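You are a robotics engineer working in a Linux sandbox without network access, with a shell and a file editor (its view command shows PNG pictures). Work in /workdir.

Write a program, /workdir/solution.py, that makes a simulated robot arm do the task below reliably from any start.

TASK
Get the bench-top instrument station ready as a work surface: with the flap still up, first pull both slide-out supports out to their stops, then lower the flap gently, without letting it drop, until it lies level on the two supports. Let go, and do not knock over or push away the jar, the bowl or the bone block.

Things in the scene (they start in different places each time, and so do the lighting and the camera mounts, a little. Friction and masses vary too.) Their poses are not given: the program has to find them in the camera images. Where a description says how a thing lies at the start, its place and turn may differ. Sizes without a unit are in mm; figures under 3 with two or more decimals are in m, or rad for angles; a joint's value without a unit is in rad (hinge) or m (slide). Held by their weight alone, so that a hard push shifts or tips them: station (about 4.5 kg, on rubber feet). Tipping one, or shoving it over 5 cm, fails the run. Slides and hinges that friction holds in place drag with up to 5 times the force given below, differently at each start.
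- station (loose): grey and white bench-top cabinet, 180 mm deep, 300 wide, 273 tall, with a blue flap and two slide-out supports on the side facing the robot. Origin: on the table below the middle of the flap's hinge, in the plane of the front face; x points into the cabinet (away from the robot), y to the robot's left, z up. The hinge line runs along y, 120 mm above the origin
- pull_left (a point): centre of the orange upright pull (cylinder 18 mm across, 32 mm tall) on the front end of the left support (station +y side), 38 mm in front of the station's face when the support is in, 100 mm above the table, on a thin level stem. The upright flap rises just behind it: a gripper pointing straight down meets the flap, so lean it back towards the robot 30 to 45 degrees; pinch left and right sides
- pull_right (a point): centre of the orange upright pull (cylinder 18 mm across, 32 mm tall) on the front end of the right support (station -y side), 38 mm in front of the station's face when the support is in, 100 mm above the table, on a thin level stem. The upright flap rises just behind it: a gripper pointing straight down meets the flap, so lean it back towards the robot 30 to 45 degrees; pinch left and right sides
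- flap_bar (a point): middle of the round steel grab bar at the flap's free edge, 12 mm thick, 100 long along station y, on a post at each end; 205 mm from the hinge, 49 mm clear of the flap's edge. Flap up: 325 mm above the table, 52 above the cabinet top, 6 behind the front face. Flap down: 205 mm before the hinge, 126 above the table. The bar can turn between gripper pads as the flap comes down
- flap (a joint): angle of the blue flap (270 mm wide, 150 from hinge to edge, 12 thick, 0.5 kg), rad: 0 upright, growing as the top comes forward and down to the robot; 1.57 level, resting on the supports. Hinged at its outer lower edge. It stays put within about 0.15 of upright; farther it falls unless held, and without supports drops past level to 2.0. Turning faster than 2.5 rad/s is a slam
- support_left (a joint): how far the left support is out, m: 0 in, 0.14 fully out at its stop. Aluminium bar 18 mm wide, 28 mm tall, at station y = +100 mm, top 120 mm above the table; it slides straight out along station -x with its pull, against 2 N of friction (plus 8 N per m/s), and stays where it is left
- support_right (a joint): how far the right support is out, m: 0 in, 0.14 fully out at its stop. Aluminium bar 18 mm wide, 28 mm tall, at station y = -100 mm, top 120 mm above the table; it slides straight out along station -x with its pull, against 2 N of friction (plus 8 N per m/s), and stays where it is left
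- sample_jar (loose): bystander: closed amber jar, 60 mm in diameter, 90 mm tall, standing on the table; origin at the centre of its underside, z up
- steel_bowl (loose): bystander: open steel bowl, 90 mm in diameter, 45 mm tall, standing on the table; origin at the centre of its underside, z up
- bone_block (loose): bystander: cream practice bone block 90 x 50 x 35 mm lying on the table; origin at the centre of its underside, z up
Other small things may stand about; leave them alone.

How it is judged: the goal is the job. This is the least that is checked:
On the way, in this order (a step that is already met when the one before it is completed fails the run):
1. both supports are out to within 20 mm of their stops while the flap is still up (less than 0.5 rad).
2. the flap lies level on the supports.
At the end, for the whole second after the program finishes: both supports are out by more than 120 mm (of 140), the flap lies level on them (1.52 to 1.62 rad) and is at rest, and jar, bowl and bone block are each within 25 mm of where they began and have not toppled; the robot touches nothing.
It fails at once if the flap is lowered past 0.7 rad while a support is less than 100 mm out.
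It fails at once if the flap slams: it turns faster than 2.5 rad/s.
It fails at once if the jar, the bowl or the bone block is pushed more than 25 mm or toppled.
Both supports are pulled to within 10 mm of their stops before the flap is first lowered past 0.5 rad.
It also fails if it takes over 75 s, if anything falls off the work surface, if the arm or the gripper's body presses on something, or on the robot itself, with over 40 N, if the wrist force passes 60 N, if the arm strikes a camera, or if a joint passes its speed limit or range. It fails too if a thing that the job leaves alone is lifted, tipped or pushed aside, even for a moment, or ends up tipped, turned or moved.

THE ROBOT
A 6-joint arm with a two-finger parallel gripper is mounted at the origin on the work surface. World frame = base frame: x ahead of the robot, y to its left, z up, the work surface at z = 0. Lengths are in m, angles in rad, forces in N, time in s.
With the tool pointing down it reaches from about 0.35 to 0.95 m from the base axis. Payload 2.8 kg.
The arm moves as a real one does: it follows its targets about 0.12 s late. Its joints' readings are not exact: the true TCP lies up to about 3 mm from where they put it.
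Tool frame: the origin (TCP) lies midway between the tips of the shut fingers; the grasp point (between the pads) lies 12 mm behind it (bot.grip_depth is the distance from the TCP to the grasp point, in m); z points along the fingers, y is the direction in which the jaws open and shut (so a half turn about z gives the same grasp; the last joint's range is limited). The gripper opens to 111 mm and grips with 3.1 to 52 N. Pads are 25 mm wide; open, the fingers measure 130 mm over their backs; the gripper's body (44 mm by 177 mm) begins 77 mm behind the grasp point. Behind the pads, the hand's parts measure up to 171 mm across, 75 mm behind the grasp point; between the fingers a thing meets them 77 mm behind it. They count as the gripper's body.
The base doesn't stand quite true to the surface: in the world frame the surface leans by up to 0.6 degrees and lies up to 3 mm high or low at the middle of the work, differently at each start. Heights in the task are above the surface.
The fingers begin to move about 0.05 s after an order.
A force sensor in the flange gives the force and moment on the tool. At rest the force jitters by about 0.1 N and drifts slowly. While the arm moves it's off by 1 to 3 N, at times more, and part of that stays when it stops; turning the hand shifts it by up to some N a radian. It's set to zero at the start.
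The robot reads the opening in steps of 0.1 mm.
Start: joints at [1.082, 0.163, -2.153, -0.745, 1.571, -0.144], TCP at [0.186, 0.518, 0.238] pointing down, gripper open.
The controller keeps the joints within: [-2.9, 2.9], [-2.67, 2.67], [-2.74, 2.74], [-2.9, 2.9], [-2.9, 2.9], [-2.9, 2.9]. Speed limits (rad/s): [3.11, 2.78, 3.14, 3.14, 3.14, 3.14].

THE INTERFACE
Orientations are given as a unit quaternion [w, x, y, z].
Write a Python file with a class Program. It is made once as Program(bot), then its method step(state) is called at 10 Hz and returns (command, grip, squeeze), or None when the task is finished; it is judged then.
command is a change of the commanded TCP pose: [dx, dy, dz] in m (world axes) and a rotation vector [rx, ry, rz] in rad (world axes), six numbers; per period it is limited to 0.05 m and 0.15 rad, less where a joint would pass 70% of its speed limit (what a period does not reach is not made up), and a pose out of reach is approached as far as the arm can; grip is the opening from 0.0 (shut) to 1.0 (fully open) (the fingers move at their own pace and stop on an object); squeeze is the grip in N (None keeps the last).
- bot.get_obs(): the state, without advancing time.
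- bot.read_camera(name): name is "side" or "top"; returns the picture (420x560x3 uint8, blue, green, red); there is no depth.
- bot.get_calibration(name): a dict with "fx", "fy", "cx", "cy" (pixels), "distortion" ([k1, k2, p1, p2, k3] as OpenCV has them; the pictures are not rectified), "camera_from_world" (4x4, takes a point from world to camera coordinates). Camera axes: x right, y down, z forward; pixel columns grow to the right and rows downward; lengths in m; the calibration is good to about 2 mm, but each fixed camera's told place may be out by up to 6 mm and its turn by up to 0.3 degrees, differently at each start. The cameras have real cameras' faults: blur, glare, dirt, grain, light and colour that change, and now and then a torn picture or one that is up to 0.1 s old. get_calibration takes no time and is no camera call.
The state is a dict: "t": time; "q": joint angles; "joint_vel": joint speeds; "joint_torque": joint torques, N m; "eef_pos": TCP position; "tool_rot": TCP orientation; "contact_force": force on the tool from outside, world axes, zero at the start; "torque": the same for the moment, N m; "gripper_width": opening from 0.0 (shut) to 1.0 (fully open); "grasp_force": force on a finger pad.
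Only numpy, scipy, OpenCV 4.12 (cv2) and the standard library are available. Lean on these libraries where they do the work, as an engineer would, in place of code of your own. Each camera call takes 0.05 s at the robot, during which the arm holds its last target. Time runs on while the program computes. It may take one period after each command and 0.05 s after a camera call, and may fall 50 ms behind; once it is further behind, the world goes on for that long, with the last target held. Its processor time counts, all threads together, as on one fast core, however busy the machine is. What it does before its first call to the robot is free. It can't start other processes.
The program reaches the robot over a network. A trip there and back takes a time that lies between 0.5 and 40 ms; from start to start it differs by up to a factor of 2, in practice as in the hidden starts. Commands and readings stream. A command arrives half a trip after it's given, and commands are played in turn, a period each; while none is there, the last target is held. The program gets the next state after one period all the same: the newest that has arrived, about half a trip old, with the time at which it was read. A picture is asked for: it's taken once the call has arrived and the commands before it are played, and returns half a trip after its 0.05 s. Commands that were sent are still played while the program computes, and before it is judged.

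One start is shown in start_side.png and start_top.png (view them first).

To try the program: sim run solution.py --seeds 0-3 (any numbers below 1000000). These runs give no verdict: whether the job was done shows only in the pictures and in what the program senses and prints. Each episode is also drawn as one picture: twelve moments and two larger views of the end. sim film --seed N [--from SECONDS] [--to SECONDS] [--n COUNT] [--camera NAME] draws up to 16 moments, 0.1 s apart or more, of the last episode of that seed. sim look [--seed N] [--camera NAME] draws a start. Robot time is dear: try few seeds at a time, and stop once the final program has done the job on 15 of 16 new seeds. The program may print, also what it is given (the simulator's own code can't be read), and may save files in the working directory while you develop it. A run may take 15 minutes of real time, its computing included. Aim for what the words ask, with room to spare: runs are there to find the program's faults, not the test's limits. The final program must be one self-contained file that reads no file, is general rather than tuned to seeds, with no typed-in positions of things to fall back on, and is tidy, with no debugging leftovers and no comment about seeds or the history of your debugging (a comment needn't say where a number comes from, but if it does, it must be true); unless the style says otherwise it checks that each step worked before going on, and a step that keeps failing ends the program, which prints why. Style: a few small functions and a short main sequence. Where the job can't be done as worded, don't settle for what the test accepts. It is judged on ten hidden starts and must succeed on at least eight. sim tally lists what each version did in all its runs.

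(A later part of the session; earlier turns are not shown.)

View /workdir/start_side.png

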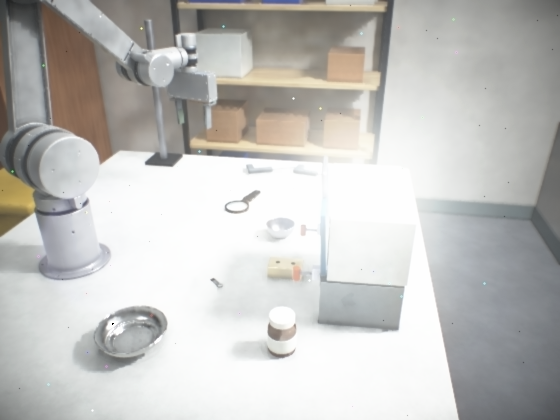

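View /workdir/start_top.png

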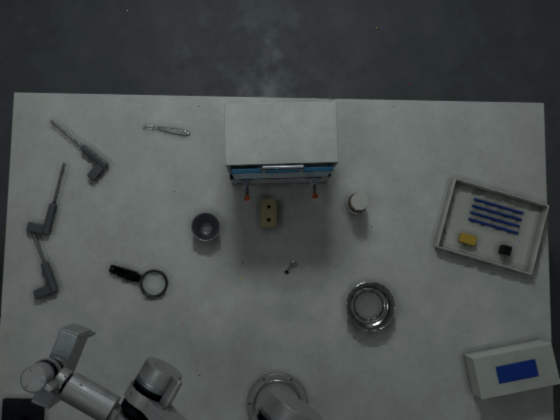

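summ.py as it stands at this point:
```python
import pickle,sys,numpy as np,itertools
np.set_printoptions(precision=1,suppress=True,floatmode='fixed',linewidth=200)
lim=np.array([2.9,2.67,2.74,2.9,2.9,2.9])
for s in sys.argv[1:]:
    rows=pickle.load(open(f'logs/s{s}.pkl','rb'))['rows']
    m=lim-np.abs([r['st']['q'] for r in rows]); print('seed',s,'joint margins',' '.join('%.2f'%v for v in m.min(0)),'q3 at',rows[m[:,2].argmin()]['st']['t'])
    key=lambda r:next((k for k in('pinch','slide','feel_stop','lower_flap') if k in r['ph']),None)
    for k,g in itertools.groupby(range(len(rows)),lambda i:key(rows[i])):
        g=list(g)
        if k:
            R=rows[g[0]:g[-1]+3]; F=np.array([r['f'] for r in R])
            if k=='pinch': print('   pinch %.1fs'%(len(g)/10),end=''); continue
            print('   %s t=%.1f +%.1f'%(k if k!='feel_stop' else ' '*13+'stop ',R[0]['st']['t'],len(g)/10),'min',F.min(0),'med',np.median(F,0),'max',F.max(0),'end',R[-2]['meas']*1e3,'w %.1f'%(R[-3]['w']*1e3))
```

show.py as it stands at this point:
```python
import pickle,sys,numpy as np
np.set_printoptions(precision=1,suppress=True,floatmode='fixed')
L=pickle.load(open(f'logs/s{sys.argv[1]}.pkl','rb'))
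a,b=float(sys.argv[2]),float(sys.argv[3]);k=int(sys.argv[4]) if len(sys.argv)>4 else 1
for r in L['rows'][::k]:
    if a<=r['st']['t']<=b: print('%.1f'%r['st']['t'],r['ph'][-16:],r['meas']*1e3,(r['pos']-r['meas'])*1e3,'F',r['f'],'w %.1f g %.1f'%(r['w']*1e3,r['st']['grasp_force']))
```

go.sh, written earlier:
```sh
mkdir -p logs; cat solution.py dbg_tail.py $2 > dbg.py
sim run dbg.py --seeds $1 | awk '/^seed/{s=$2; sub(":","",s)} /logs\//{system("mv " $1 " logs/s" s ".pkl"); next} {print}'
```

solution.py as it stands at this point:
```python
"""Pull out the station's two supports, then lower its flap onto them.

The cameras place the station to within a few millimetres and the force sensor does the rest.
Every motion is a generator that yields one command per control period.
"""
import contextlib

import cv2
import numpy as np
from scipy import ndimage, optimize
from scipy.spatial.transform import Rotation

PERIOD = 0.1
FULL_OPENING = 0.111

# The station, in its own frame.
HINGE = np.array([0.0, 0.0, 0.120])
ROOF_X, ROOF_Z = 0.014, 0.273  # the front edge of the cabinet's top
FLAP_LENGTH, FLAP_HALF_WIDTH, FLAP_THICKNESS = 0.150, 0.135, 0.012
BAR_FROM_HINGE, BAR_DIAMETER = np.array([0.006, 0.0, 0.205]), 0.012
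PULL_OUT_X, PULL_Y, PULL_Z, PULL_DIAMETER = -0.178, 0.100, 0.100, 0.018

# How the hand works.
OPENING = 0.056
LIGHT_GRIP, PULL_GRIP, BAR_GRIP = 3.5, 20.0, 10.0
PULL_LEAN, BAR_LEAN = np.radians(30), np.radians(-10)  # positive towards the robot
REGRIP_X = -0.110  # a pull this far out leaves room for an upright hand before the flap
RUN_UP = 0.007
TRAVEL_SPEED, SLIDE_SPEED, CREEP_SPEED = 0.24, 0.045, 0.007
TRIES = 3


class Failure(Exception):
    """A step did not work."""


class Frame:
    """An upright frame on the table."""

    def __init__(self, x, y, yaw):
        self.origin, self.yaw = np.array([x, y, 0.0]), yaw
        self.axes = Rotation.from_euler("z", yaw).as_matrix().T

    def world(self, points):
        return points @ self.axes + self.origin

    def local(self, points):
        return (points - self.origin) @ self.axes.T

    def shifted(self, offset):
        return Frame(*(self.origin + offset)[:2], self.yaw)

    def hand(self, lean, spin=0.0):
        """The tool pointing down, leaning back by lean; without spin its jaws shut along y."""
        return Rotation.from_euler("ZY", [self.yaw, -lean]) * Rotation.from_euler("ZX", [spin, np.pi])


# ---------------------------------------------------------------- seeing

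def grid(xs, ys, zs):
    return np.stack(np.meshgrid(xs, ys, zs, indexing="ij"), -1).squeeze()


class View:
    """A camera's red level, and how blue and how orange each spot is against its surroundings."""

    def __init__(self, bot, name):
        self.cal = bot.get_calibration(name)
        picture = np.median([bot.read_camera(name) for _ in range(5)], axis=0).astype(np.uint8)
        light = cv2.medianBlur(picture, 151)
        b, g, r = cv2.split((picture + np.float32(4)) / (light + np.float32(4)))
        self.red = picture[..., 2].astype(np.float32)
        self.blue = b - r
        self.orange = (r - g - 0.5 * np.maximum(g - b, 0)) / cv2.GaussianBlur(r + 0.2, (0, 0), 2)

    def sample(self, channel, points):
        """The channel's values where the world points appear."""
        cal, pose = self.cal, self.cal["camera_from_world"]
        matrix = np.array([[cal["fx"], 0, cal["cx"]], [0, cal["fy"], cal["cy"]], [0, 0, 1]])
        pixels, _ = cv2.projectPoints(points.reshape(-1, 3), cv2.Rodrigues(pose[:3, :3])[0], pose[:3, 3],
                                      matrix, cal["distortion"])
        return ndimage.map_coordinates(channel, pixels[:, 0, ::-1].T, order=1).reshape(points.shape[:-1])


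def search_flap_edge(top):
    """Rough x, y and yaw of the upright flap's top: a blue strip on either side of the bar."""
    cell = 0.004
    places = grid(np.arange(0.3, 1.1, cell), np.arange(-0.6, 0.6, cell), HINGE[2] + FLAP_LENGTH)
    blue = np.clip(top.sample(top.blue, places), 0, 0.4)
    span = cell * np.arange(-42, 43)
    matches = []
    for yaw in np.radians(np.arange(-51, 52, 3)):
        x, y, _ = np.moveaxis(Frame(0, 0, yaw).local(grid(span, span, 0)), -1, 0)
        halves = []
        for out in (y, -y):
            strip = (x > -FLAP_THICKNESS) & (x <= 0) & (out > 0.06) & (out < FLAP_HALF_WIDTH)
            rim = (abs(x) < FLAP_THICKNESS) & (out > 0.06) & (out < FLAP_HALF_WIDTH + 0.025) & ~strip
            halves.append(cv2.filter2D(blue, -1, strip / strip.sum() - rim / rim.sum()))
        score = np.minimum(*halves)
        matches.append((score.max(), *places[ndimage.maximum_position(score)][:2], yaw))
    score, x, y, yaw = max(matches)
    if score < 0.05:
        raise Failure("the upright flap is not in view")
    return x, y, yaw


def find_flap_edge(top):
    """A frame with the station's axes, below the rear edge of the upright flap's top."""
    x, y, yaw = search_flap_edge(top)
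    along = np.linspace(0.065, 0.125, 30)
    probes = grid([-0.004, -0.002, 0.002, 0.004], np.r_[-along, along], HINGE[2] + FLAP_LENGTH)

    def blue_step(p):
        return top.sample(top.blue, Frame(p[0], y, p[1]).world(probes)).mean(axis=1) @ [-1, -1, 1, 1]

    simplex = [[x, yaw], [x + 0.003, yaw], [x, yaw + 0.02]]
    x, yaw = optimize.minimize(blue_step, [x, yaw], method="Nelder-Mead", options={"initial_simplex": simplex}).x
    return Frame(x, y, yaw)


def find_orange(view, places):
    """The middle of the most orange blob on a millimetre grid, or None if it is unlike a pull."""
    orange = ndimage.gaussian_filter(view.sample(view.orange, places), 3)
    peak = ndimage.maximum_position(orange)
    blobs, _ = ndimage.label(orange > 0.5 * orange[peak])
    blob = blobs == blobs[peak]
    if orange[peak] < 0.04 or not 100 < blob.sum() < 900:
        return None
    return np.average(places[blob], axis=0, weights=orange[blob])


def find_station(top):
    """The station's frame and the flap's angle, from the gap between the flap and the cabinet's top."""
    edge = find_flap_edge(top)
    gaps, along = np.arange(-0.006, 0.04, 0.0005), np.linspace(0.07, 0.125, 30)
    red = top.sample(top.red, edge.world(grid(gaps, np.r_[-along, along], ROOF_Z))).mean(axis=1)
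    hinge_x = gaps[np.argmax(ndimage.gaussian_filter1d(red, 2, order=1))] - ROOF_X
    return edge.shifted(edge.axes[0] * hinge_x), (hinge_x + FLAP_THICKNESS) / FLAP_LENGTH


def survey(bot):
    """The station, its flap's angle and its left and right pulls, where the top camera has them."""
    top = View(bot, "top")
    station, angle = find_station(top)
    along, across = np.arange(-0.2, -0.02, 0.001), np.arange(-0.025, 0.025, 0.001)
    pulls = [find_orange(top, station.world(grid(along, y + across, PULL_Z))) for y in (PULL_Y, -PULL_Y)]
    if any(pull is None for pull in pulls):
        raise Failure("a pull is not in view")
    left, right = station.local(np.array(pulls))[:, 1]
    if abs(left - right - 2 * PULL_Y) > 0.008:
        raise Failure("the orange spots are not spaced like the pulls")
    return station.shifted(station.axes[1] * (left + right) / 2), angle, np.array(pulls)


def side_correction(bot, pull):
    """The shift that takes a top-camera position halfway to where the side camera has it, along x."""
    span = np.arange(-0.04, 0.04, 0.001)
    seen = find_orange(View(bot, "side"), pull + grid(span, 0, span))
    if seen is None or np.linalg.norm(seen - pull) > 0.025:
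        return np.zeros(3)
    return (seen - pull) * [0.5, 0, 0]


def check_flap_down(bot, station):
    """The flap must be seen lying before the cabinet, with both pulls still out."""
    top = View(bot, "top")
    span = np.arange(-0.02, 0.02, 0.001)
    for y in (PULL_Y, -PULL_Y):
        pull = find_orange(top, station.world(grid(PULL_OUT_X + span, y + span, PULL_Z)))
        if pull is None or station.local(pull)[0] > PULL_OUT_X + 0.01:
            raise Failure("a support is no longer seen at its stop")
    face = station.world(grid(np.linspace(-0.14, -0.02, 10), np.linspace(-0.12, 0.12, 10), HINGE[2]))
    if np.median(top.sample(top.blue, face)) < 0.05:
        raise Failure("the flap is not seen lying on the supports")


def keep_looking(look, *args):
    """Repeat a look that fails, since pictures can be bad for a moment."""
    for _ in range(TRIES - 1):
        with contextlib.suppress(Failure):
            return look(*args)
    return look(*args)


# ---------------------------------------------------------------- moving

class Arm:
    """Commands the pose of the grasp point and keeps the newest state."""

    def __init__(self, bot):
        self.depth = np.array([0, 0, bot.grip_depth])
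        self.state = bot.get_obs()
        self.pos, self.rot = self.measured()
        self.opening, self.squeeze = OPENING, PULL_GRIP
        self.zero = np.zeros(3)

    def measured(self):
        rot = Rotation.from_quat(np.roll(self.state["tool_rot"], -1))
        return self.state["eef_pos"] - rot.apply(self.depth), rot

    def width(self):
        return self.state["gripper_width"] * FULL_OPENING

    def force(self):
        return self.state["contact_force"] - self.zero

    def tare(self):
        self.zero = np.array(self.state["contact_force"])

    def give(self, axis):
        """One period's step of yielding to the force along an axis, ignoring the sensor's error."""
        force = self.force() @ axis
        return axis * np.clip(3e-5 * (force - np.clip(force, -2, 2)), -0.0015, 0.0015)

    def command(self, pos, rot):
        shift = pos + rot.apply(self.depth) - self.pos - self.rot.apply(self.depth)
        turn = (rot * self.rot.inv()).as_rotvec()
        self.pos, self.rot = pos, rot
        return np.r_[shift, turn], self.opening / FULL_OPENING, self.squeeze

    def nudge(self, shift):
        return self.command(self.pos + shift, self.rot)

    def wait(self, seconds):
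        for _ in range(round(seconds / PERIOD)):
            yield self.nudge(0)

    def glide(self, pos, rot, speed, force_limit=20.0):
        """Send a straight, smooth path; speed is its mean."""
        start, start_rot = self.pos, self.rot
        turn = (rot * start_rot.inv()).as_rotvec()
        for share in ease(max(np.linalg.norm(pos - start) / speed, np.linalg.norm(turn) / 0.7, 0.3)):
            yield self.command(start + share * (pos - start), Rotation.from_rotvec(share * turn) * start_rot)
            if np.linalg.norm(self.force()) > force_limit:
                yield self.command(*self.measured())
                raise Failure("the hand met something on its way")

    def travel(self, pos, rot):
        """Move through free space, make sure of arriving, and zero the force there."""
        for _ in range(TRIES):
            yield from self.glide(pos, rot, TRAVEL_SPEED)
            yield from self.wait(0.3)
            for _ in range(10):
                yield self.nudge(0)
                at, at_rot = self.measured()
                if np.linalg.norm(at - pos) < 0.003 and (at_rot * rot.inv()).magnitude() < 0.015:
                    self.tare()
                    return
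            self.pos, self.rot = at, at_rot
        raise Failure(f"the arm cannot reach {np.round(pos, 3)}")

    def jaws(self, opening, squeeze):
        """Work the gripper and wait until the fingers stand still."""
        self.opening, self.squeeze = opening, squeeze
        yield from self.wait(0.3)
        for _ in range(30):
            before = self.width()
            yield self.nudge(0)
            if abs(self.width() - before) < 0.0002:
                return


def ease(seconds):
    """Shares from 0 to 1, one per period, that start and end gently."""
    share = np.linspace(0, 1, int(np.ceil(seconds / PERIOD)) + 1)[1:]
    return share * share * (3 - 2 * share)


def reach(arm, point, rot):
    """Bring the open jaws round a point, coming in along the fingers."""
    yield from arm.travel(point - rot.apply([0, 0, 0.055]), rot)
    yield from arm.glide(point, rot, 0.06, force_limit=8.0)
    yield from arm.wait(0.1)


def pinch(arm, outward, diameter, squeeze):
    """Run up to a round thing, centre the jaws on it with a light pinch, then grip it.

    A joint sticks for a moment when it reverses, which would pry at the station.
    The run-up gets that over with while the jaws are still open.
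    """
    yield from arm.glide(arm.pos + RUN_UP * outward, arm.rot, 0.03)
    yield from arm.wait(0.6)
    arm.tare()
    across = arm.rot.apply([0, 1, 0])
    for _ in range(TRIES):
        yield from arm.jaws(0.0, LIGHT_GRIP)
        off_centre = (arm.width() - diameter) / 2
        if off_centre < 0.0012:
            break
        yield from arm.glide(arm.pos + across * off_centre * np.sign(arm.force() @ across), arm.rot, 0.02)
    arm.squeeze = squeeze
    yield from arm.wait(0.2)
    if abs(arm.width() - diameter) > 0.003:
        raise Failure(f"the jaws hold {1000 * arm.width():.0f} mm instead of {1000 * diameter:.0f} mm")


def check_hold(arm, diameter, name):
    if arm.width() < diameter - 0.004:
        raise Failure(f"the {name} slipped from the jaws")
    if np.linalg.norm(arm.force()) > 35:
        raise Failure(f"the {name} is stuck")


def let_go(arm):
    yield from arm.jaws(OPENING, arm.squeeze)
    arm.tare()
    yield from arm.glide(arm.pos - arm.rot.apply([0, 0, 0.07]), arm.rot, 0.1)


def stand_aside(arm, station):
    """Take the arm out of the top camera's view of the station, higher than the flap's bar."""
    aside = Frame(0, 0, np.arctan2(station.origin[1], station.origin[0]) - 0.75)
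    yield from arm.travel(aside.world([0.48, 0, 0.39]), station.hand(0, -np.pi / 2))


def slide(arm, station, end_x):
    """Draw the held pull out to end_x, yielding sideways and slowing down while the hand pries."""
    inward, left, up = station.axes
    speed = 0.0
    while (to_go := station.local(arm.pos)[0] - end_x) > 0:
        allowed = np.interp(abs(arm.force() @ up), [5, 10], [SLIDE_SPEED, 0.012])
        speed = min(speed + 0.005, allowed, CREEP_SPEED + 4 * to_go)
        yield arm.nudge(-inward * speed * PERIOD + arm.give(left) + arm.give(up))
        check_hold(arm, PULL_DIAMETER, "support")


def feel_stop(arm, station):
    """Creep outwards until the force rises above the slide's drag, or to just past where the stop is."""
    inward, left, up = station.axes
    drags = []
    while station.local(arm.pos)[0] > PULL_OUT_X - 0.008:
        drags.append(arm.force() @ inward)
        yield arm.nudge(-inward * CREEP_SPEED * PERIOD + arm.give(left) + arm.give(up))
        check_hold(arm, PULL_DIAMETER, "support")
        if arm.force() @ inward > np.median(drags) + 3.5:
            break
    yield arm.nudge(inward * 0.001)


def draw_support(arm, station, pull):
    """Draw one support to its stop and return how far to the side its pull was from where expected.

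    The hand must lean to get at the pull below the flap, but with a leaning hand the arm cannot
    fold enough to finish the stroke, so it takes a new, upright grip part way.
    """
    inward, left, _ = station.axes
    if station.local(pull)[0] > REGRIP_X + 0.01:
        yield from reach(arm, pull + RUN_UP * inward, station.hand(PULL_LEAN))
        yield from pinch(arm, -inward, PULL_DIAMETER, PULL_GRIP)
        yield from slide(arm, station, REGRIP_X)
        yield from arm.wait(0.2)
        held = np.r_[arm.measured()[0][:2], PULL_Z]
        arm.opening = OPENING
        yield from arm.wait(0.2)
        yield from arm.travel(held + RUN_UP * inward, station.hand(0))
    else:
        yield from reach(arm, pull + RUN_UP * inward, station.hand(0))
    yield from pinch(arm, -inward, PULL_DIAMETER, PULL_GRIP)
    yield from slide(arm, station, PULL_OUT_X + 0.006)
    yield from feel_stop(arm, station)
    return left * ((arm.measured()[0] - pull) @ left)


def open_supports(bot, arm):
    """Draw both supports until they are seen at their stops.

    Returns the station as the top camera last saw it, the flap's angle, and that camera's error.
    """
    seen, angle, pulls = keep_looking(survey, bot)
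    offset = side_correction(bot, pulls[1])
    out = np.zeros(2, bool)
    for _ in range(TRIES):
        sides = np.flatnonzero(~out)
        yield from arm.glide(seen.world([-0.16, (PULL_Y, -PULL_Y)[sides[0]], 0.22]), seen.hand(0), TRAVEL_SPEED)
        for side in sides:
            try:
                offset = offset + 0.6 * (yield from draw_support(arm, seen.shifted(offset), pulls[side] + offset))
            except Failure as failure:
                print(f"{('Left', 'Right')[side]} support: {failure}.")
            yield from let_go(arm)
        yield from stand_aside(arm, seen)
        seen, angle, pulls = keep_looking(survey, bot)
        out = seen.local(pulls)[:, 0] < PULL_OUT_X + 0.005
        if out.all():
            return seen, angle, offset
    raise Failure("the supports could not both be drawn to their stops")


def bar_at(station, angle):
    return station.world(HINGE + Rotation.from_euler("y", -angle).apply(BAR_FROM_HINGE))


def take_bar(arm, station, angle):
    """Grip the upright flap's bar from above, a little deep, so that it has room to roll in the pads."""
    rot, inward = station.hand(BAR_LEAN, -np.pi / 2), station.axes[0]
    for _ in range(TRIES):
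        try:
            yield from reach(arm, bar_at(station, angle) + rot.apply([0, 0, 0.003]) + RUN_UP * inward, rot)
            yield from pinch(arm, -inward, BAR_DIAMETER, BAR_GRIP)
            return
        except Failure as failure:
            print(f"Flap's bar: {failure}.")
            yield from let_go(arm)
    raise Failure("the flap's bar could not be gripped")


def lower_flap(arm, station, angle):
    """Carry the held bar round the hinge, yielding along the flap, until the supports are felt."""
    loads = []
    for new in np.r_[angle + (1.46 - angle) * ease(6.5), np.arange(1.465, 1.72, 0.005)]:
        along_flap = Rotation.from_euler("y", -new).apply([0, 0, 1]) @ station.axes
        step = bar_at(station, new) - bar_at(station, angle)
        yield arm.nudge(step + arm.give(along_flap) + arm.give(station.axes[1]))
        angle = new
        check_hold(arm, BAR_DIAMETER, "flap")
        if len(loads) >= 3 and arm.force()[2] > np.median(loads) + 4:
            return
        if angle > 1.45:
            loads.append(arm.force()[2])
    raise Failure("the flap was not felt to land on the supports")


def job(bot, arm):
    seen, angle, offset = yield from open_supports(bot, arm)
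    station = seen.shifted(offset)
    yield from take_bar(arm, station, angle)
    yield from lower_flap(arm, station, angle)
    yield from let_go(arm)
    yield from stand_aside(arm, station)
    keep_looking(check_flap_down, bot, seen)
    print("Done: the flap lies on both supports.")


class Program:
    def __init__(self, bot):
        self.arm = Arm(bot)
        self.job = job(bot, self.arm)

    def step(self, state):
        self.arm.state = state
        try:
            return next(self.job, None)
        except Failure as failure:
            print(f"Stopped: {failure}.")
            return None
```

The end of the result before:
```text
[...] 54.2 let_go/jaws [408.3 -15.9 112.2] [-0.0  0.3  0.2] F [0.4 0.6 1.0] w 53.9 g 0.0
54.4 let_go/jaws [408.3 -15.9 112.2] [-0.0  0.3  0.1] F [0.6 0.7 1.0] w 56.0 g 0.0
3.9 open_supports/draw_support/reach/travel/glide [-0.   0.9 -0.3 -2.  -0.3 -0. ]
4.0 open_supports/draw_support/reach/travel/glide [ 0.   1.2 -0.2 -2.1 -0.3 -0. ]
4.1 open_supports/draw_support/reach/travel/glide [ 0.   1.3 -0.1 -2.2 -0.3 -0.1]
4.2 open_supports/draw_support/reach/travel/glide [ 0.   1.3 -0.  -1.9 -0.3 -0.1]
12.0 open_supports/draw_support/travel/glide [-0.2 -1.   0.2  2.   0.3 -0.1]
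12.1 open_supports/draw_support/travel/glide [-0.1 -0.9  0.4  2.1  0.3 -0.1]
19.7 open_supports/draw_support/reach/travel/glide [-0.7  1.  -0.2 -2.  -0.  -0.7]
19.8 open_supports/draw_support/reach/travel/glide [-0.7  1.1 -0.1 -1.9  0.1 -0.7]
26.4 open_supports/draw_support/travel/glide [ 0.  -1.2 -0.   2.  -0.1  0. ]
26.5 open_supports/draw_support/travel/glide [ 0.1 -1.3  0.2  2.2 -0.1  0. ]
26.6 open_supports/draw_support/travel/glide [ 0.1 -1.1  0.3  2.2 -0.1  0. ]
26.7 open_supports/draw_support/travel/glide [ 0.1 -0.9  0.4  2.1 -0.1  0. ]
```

```bash
cd /workdir; python3 - <<'E'
s=open('solution.py').read()
def rep(a,b):
    global s
    assert a in s,a; s=s.replace(a,b)
rep('''        for share in ease(max(np.linalg.norm(pos - start) / speed, np.linalg.norm(turn) / 0.7, 0.3)):
''','''        tilt = np.linalg.norm(turn[:2])  # tilting the hand turns joint 4 several times as far
        for share in ease(max(np.linalg.norm(pos - start) / speed, tilt / 0.4, abs(turn[2]) / 0.8, 0.3)):
''')
rep("(1.46 - angle) * ease(6.5), np.arange(1.465, 1.72, 0.005)","(1.48 - angle) * ease(6.5), np.arange(1.4835, 1.72, 0.0035)")
rep("angle > 1.45","angle > 1.47")
rep('''np.median(loads) + 4:
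''','''np.median(loads) + 4:
            yield arm.nudge([0, 0, 0.001])
''')
rep("[0.48, 0, 0.39]","[0.52, 0, 0.39]")
rep("rot.apply([0, 0, 0.003])","rot.apply([0, 0, 0.004])")
open('solution.py','w').write(s)
E
bash go.sh 0-1; bash go.sh 12-13; python3 summ.py 0 1 12 13
```

```text
seed 0: ran (57.93 s, 0.6 s of it while the program computed)
  peaks (forces smoothed over 0.04 s; joint_speed as a share of its limit): {'wrist_N': 24.75, 'joint_speed': 0.39}
  printed:
    survey [698.5 -36.5] -12.89 flap 0.057 [ -44.7  100.7  -49.3 -100.7]
    survey [697.5 -35.6] -13.09 flap 0.060 [-177.   101.  -177.2 -101. ]
    Done: the flap lies on both supports.
seed 1: ran (58.3 s, 0.62 s of it while the program computed)
  peaks (forces smoothed over 0.04 s; joint_speed as a share of its limit): {'wrist_N': 20.99, 'joint_speed': 0.44}
  printed:
    survey [652.3 176.6] 24.67 flap 0.047 [ -42.4  100.4  -44.9 -100.4]
    survey [651.1 176.1] 24.45 flap 0.047 [-177.   100.4 -176.8 -100.4]
    Done: the flap lies on both supports.
seed 0 drawn, picture: /workdir/pics/film_21_0.png
seed 1 drawn, picture: /workdir/pics/film_21_1.png
2 run
seed 12: ran (56.65 s, 0.56 s of it while the program computed)
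  peaks (forces smoothed over 0.04 s; joint_speed as a share of its limit): {'wrist_N': 19.35, 'joint_speed': 0.45}
  printed:
    survey [641.5  78.9] -9.75 flap 0.110 [ -42.5  100.5  -40.9 -100.5]
    survey [640.9  79.6] -10.04 flap 0.110 [-176.3  100.3 -176.1 -100.3]
    Done: the flap lies on both supports.
seed 13: ran (56.48 s, 0.57 s of it while the program computed)
  peaks (forces smoothed over 0.04 s; joint_speed as a share of its limit): {'wrist_N': 18.49, 'joint_speed': 0.4}
  printed:
    survey [695.4  33.9] -9.60 flap 0.017 [ -62.   101.1  -51.9 -101.1]
    survey [695.4  35.1] -9.90 flap 0.017 [-178.4  100.9 -178.  -100.9]
    Done: the flap lies on both supports.
seed 12 drawn, picture: /workdir/pics/film_23_12.png
seed 13 drawn, picture: /workdir/pics/film_23_13.png
2 run
seed 0 joint margins 1.82 1.67 0.34 0.57 1.26 1.24 q3 at 33.1083
   pinch 1.7s   slide t=8.1 +2.1 min [ -0.7  -6.0 -11.1] med [ 9.3 -5.5 -3.7] max [11.2  1.9  0.3] end [612.0  84.6 100.7] w 17.6
   pinch 1.7s   slide t=14.1 +2.0 min [ 4.2 -5.9 -3.7] med [ 8.6 -5.1  1.7] max [10.2 -3.0  5.0] end [552.7  97.7 100.9] w 17.4
                stop  t=16.1 +1.0 min [ 3.1 -6.2 -1.9] med [ 8.7 -4.8  1.0] max [12.5 -3.3  2.2] end [545.6  99.1 101.0] w 17.4
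   pinch 1.7s   slide t=23.1 +2.0 min [ 1.0 -9.0 -6.1] med [ 3.2  3.4 -0.3] max [4.7 6.8 1.0] end [ 566.7 -109.8  100.5] w 17.6
   pinch 1.7s   slide t=29.0 +2.1 min [  0.3 -11.8  -5.6] med [ 2.7 -2.7 -0.9] max [5.1 4.2 9.2] end [506.2 -95.7 101.0] w 17.4
                stop  t=31.1 +1.0 min [  3.5   0.1 -10.3] med [ 4.2  3.3 -5.2] max [11.7  3.8 -2.2] end [500.2 -94.3 101.2] w 17.4
   pinch 1.7s   lower_flap t=41.9 +10.2 min [-15.0  -4.9  -7.1] med [-1.7  0.2  1.5] max [13.0  5.5 19.8] end [491.7  12.2 116.3] w 10.9
seed 1 joint margins 1.82 1.66 0.29 0.52 1.03 1.60 q3 at 18.1083
   pinch 2.6s   slide t=8.3 +2.1 min [ 0.9 -5.4 -1.5] med [ 3.5 -0.0  0.7] max [5.4 3.3 8.9] end [518.6 213.5 101.2] w 17.6
   pinch 1.7s   slide t=14.3 +2.0 min [ 0.9 -5.7 -3.6] med [2.4 1.9 2.5] max [5.9 4.4 6.1] end [461.8 187.4 101.1] w 17.4
                stop  t=16.3 +0.8 min [-1.6 -0.2 -6.8] med [1.1 3.0 2.1] max [11.1  4.5  2.5] end [457.2 185.0 101.4] w 17.4
   pinch 2.4s   slide t=23.9 +2.1 min [ 6.2 -5.4 -5.4] med [10.5  1.4 -3.0] max [11.5  3.3 -0.1] end [602.3  31.5 101.0] w 17.6
   pinch 1.7s   slide t=29.9 +2.0 min [ 1.4 -0.3 -3.2] med [7.9 4.1 2.4] max [9.3 6.4 5.4] end [546.6   6.1 101.1] w 17.4
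                stop  t=31.9 +1.3 min [-1.7 -2.2 -0.7] med [7.6 4.1 2.4] max [10.8  6.9  2.9] end [538.2   2.6 101.2] w 17.4
   pinch 1.7s   lower_flap t=43.0 +10.0 min [-13.3  -3.7  -9.1] med [-1.3  0.2  1.1] max [13.2  5.0 17.1] end [467.4  82.9 117.6] w 11.7
seed 12 joint margins 1.82 1.58 0.16 0.32 1.29 1.10 q3 at 33.8833
   pinch 2.4s   slide t=8.2 +3.1 min [  0.6  -5.9 -18.2] med [ 4.9 -1.8 -5.7] max [ 6.3  4.7 -1.7] end [546.9 194.6  99.1] w 17.6
   pinch 1.7s   slide t=15.2 +2.0 min [ 2.1 -5.4 -2.5] med [ 4.8 -2.1  0.3] max [ 6.1 -0.1  4.7] end [485.3 205.4 100.3] w 17.4
                stop  t=17.2 +0.7 min [-1.6 -4.1 -8.0] med [ 4.8 -2.2 -1.7] max [13.2 -0.1 -0.4] end [480.6 206.0 100.4] w 17.4
   pinch 1.7s   slide t=24.0 +2.2 min [-0.3 -1.8 -6.4] med [ 6.7  2.3 -4.0] max [ 8.0  7.6 -0.1] end [512.1  -2.7  99.8] w 17.6
   pinch 1.7s   slide t=30.1 +2.0 min [-1.2 -3.0 -4.4] med [ 5.3 -0.5  0.0] max [6.2 2.4 4.0] end [451.1   7.8 100.2] w 17.4
                stop  t=32.1 +0.8 min [ -1.3  -1.3 -10.5] med [ 6.0  1.2 -2.0] max [15.7  2.4 -0.6] end [446.0   8.8 100.4] w 17.4
   pinch 1.7s   lower_flap t=42.5 +8.5 min [ -8.2  -5.4 -11.4] med [ 2.5 -1.6 -1.1] max [15.0  3.0 15.3] end [437.8 112.9 125.6] w 11.7
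seed 13 joint margins 1.82 1.66 0.31 0.54 1.29 1.18 q3 at 31.4917
   pinch 1.7s   slide t=7.8 +1.7 min [-0.8 -5.8 -5.6] med [ 4.3 -4.7 -3.3] max [ 5.1 -0.5 -1.3] end [599.7 150.5 100.6] w 17.6
   pinch 1.7s   slide t=13.4 +2.0 min [-0.1 -8.1  0.0] med [ 5.2 -2.5  1.7] max [6.5 0.5 3.8] end [539.2 160.4 101.0] w 17.4
                stop  t=15.4 +1.1 min [-0.2 -3.9 -5.8] med [ 5.1 -3.1  2.0] max [14.4  0.2  2.2] end [531.9 161.6 101.2] w 17.4
   pinch 1.8s   slide t=22.6 +1.9 min [ -0.3 -13.2  -4.1] med [ 1.7 -3.8 -2.7] max [4.5 7.8 0.2] end [565.9 -46.2 100.3] w 17.6
   pinch 1.7s   slide t=28.4 +2.1 min [ -0.0 -13.4  -2.4] med [ 1.3 -4.9  3.6] max [ 3.8  6.9 10.2] end [504.9 -35.7 101.2] w 17.4
                stop  t=30.5 +0.9 min [ -0.6  -0.1 -12.4] med [ 3.1  3.9 -2.2] max [13.3  5.6 -1.6] end [498.7 -34.7 101.5] w 17.4
   pinch 1.7s   lower_flap t=41.2 +9.7 min [-10.5  -5.3  -8.5] med [ 1.1 -0.1  1.5] max [14.4  9.7 16.4] end [486.2  72.3 119.7] w 11.7
```

```bash
cd /workdir; python3 show.py 0 45 53 | cut -c1-125 | awk 'NR%3==0||NR>66'; python3 show.py 12 49.8 51.6;  python3 show.py 12 5.5 9.6; sim film --seed 0 --from 41 --to 55 --n 12 --camera side
```

View /workdir/pics/film_21_1.png

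```text
45.2 lower_flap [563.4  -5.0 272.0] [-11.7   2.3 -11.6] F [ 1.5 -3.3  1.1] w 11.7 g 10.0
45.5 lower_flap [549.3  -1.7 258.2] [-10.5   1.9 -12.6] F [ 1.6 -3.4  0.7] w 11.7 g 10.0
45.8 lower_flap [536.6   1.2 243.1] [ -9.2   1.6 -13.2] F [ 2.3 -3.1  0.9] w 11.5 g 10.0
46.1 lower_flap [526.3   3.6 229.2] [ -7.8   1.3 -15.4] F [ 9.9 -3.5 -5.1] w 11.7 g 10.0
46.4 lower_flap [518.1   5.6 215.9] [ -6.5   0.9 -18.0] F [-0.1 -1.1  1.4] w 11.7 g 10.0
46.7 lower_flap [509.0   7.8 196.6] [ -3.9   0.2 -13.1] F [-10.3   1.2   5.5] w 11.5 g 10.0
47.0 lower_flap [503.8   9.0 183.1] [ -3.1   0.0 -12.8] F [-4.7  0.5  2.8] w 11.4 g 9.9
47.3 lower_flap [499.7  10.0 169.9] [ -2.0  -0.3 -11.0] F [-4.9  0.5  3.0] w 11.2 g 9.8
47.6 lower_flap [496.9  10.7 158.8] [-1.1 -0.5 -8.9] F [-4.2  0.4  1.6] w 11.1 g 9.7
47.9 lower_flap [495.2  11.1 150.2] [-0.5 -0.7 -6.4] F [-3.2  1.2  2.1] w 10.9 g 9.7
48.2 lower_flap [494.2  11.3 144.5] [-0.1 -0.8 -3.6] F [-4.3  1.1  2.0] w 10.9 g 9.7
48.5 lower_flap [493.8  11.5 142.0] [-0.1 -0.8 -2.7] F [-4.3  0.5  2.1] w 10.9 g 9.8
48.8 lower_flap [493.6  11.5 140.1] [-0.3 -0.7 -3.0] F [-3.7  1.7  1.8] w 10.9 g 9.8
49.1 lower_flap [493.3  11.6 137.8] [-0.4 -0.7 -2.7] F [-3.8  1.9  2.1] w 10.9 g 9.8
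49.4 lower_flap [493.0  11.6 135.5] [-0.5 -0.7 -2.6] F [-3.2  2.3  2.0] w 10.9 g 9.8
49.7 lower_flap [492.7  11.7 133.2] [-0.5 -0.6 -2.4] F [-2.6  2.6  1.4] w 10.9 g 9.9
50.0 lower_flap [492.5  11.7 131.0] [-0.5 -0.6 -2.4] F [-2.1  2.6  1.8] w 10.9 g 9.9
50.3 lower_flap [492.3  11.7 128.8] [-0.4 -0.6 -2.4] F [-1.5  3.3  1.2] w 10.9 g 9.9
50.6 lower_flap [492.2  11.8 126.7] [-0.4 -0.4 -2.4] F [-1.8  4.0  1.3] w 10.9 g 9.9
50.9 lower_flap [492.0  11.8 124.5] [-0.3 -0.3 -2.3] F [-2.2  4.1  1.0] w 10.9 g 10.0
51.2 lower_flap [491.9  11.8 122.3] [-0.3 -0.2 -2.3] F [-2.1  4.2  1.1] w 10.9 g 10.0
51.5 lower_flap [491.8  11.9 120.2] [-0.3  0.1 -2.3] F [-1.8  5.5  1.1] w 10.8 g 10.0
51.6 lower_flap [491.8  11.9 119.4] [-0.2  0.1 -2.3] F [-1.2  5.0  1.2] w 10.8 g 10.0
51.7 lower_flap [491.7  12.0 118.7] [-0.2  0.0 -2.3] F [-2.0  1.2  1.3] w 10.8 g 10.0
51.8 lower_flap [491.7  12.0 118.0] [-0.2 -0.0 -2.3] F [-1.6 -0.0  1.2] w 10.8 g 10.0
51.9 lower_flap [491.7  12.1 117.3] [-0.2 -0.0 -2.3] F [-3.9 -0.1  2.7] w 10.8 g 10.0
52.0 lower_flap [491.7  12.1 116.7] [-0.2 -0.1 -0.8] F [-10.6   0.2  13.7] w 10.9 g 10.0
52.1 let_go/jaws/wait [491.7  12.2 116.3] [-0.2 -0.1 -0.3] F [-15.0   0.1  19.8] w 10.9 g 10.0
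52.2 let_go/jaws/wait [491.7  12.2 116.2] [-0.3 -0.2 -0.3] F [-2.3 -0.4  3.1] w 11.4 g 1.7
52.3 let_go/jaws/wait [491.7  12.2 116.2] [-0.2 -0.2 -0.3] F [ 0.4 -1.4 -0.5] w 20.5 g 0.0
52.4 let_go/jaws [491.7  12.2 116.2] [-0.2 -0.2 -0.2] F [ 0.3 -1.1 -0.6] w 32.3 g 0.0
52.5 let_go/jaws [491.7  12.2 116.2] [-0.2 -0.2 -0.3] F [ 0.4 -1.2 -0.8] w 44.5 g 0.0
52.6 let_go/jaws [491.7  12.2 116.2] [-0.2 -0.2 -0.3] F [ 0.2 -1.2 -0.7] w 54.2 g 0.0
52.7 let_go/jaws [491.7  12.2 116.2] [-0.2 -0.2 -0.2] F [ 0.2 -1.2 -0.6] w 55.7 g 0.0
52.8 let_go/jaws [491.7  12.2 116.2] [-0.2 -0.2 -0.2] F [ 0.4 -1.1 -0.8] w 56.0 g 0.0
52.9 let_go/glide [491.7  12.2 116.2] [ 0.3 -0.3  2.7] F [0.0 0.0 0.0] w 56.0 g 0.0
53.0 let_go/glide [491.7  12.2 116.2] [ 1.6 -0.6 10.5] F [-0.0  0.1  0.2] w 56.0 g 0.0
49.8 lower_flap [438.1 112.8 134.1] [-0.3 -0.4 -2.3] F [ 4.5  0.2 -0.4] w 11.7 g 10.0
49.9 lower_flap [438.1 112.8 133.4] [-0.2 -0.4 -2.3] F [ 4.3 -0.2 -0.9] w 11.7 g 10.0
50.0 lower_flap [438.0 112.8 132.6] [-0.2 -0.4 -2.3] F [ 3.7 -0.2 -1.0] w 11.7 g 10.0
50.1 lower_flap [438.0 112.8 131.9] [-0.2 -0.4 -2.3] F [ 3.5  0.0 -1.4] w 11.7 g 10.0
50.2 lower_flap [438.0 112.8 131.1] [-0.2 -0.4 -2.2] F [ 3.6  0.7 -1.2] w 11.7 g 10.0
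50.3 lower_flap [438.0 112.8 130.4] [-0.2 -0.4 -2.2] F [ 3.5  0.6 -1.1] w 11.7 g 10.0
50.4 lower_flap [437.9 112.8 129.7] [-0.1 -0.4 -2.2] F [ 3.2  0.8 -0.9] w 11.7 g 10.0
50.5 lower_flap [437.9 112.8 129.0] [-0.2 -0.4 -2.2] F [ 3.1  0.6 -0.9] w 11.7 g 10.0
50.6 lower_flap [437.9 112.8 128.2] [-0.2 -0.4 -2.2] F [ 3.1  0.2 -1.0] w 11.7 g 10.0
50.7 lower_flap [437.9 112.8 127.5] [-0.2 -0.4 -2.2] F [ 2.3  0.1 -0.4] w 11.7 g 10.0
50.8 lower_flap [437.9 112.8 126.8] [-0.2 -0.4 -2.2] F [ 2.3 -0.0 -0.7] w 11.7 g 10.0
50.9 lower_flap [437.8 112.8 126.2] [-0.2 -0.4 -0.6] F [-3.4 -0.2  8.3] w 11.7 g 10.0
51.0 let_go/jaws/wait [437.8 112.9 125.6] [-0.1 -0.5 -0.0] F [-8.2 -0.1 15.3] w 11.7 g 10.0
51.1 let_go/jaws/wait [437.6 112.8 125.5] [ 0.0 -0.4  0.1] F [-1.3 -0.8 -0.7] w 12.5 g 0.0
51.2 let_go/jaws/wait [437.7 112.8 125.5] [ 0.0 -0.4  0.1] F [-0.9 -0.4  0.0] w 22.0 g 0.0
51.3 let_go/jaws [437.7 112.8 125.5] [-0.0 -0.4  0.1] F [-0.6 -0.5  0.2] w 34.1 g 0.0
51.4 let_go/jaws [437.7 112.8 125.5] [-0.0 -0.4  0.1] F [-0.6 -0.6  0.1] w 46.4 g 0.0
51.5 let_go/jaws [437.7 112.8 125.5] [-0.0 -0.4  0.1] F [-0.6 -0.5  0.2] w 54.6 g 0.0
5.6 port/reach/glide [614.3 185.3 106.7] [ 4.0 -1.3 -6.7] F [ 0.4 -0.7 -0.2] w 56.0 g 0.0
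5.7 pport/reach/wait [616.7 184.6 102.4] [ 1.6 -0.6 -2.4] F [ 0.5 -0.8 -0.5] w 56.0 g 0.0
5.8 port/pinch/glide [617.9 184.3 100.3] [-1.4 -0.0 -0.3] F [ 0.2 -0.5  0.4] w 56.0 g 0.0
5.9 port/pinch/glide [618.3 184.3 100.3] [-5.1  0.6 -0.3] F [ 0.1 -1.0  0.3] w 56.0 g 0.0
6.0 port/pinch/glide [618.5 184.3 101.2] [-7.2  0.8 -1.2] F [ 0.6 -0.2  0.6] w 56.0 g 0.0
6.1 pport/pinch/wait [617.9 184.2 102.2] [-6.6  1.0 -2.2] F [ 1.3 -0.4  0.9] w 56.0 g 0.0
6.2 pport/pinch/wait [614.8 183.4 101.1] [-3.4  1.7 -1.1] F [-0.3 -0.5  1.0] w 56.0 g 0.0
6.3 pport/pinch/wait [613.3 183.1 100.4] [-2.0  2.1 -0.4] F [ 0.2 -1.0  0.2] w 56.0 g 0.0
6.4 pport/pinch/wait [612.8 183.2 100.2] [-1.5  1.9 -0.2] F [ 1.1 -1.4  0.2] w 56.0 g 0.0
6.5 pport/pinch/wait [612.2 184.1 100.0] [-0.9  1.0 -0.0] F [ 1.3 -1.1  0.4] w 56.0 g 0.0
6.6 pport/pinch/wait [611.8 184.9  99.9] [-0.4  0.3  0.1] F [ 0.5 -1.6  0.4] w 56.0 g 0.0
6.7 /pinch/jaws/wait [611.5 185.3  99.8] [-0.2 -0.1  0.2] F [0.0 0.0 0.0] w 56.0 g 0.0
6.8 /pinch/jaws/wait [611.4 185.4  99.8] [-0.1 -0.3  0.2] F [0.1 0.3 0.5] w 55.2 g 0.0
6.9 /pinch/jaws/wait [611.3 185.5  99.8] [ 0.0 -0.3  0.2] F [0.3 0.1 0.1] w 45.5 g 0.0
7.0 pport/pinch/jaws [611.3 185.5  99.8] [ 0.0 -0.4  0.2] F [0.4 0.2 0.3] w 33.6 g 0.0
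7.1 pport/pinch/jaws [611.3 185.1  99.7] [0.1 0.0 0.3] F [-3.3 -5.4  0.4] w 22.0 g 3.3
7.2 pport/pinch/jaws [611.1 184.4  99.7] [0.2 0.7 0.3] F [-0.8 -6.8  0.4] w 20.7 g 3.5
7.3 port/pinch/glide [611.1 184.4  99.7] [0.1 0.3 0.3] F [-0.8 -6.8  0.5] w 20.7 g 3.5
7.4 port/pinch/glide [611.1 184.4  99.7] [ 0.0 -0.3  0.3] F [-0.8 -6.7  0.6] w 20.7 g 3.5
7.5 port/pinch/glide [611.1 184.4  99.7] [-0.0 -0.7  0.3] F [-0.7 -6.9  0.4] w 20.7 g 3.5
7.6 /pinch/jaws/wait [611.1 184.4  99.7] [-0.0 -0.7  0.3] F [-0.5 -6.6 -0.8] w 20.7 g 3.5
7.7 /pinch/jaws/wait [610.8 184.3  99.8] [ 0.3 -0.5  0.2] F [ 3.9 -7.8 -2.9] w 20.3 g 3.5
7.8 /pinch/jaws/wait [610.8 184.3  99.8] [ 0.3 -0.5  0.2] F [ 3.9 -7.6 -2.7] w 20.3 g 3.5
7.9 pport/pinch/jaws [610.8 184.3  99.8] [ 0.3 -0.5  0.2] F [ 4.1 -7.6 -2.8] w 20.3 g 3.5
8.0 pport/pinch/wait [610.8 184.3  99.8] [ 0.4 -0.5  0.2] F [ 3.9 -7.8 -2.9] w 20.3 g 3.5
8.1 pport/pinch/wait [610.6 183.8  99.7] [ 0.5 -0.0  0.3] F [ 0.8 -6.0 -1.8] w 17.6 g 20.0
8.2 aw_support/slide [610.6 183.8  99.7] [-0.0 -0.1  0.3] F [ 0.8 -5.9 -1.9] w 17.6 g 20.0
8.3 aw_support/slide [610.6 183.8  99.7] [-1.0  0.0  0.3] F [ 0.6 -5.5 -1.7] w 17.6 g 20.0
8.4 aw_support/slide [610.6 183.8  99.8] [-2.5  0.2  0.2] F [ 4.6 -5.2 -4.3] w 17.6 g 20.0
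8.5 aw_support/slide [609.8 183.9  99.8] [-3.6  0.5  0.1] F [ 4.9 -1.0 -4.6] w 17.6 g 20.0
8.6 aw_support/slide [608.6 184.0  99.8] [-5.0  0.8  0.0] F [ 5.4  2.6 -4.8] w 17.6 g 20.0
8.7 aw_support/slide [607.1 184.2  99.8] [-6.3  1.2 -0.1] F [ 5.6  4.7 -4.9] w 17.6 g 20.0
8.8 aw_support/slide [604.8 184.7  99.7] [-7.5  1.4 -0.1] F [ 5.1  1.2 -3.7] w 17.6 g 20.0
8.9 aw_support/slide [602.1 185.2  99.7] [-8.7  1.5 -0.1] F [ 4.6 -0.8 -3.0] w 17.6 g 20.0
9.0 aw_support/slide [598.8 185.7  99.6] [-9.9  1.8 -0.1] F [ 5.7  0.3 -3.1] w 17.6 g 20.0
9.1 aw_support/slide [595.1 186.3  99.6] [-10.6   1.9  -0.1] F [ 6.3  0.3 -3.3] w 17.6 g 20.0
9.2 aw_support/slide [590.8 187.1  99.6] [-10.8   1.9  -0.1] F [ 6.3 -0.9 -4.0] w 17.6 g 20.0
9.3 aw_support/slide [586.4 187.8  99.6] [-10.7   1.9  -0.2] F [ 4.9  0.0 -5.2] w 17.6 g 20.0
9.4 aw_support/slide [581.9 188.6  99.6] [-9.0  1.6 -0.3] F [ 5.4 -0.5 -7.5] w 17.6 g 20.0
9.5 aw_support/slide [577.6 189.3  99.6] [-6.7  1.2 -0.5] F [ 5.3 -1.0 -8.6] w 17.6 g 20.0
9.6 aw_support/slide [574.2 189.9  99.6] [-4.5  0.9 -0.8] F [  5.1  -1.1 -10.6] w 17.6 g 20.0
picture: /workdir/pics/part_0_0.png
```

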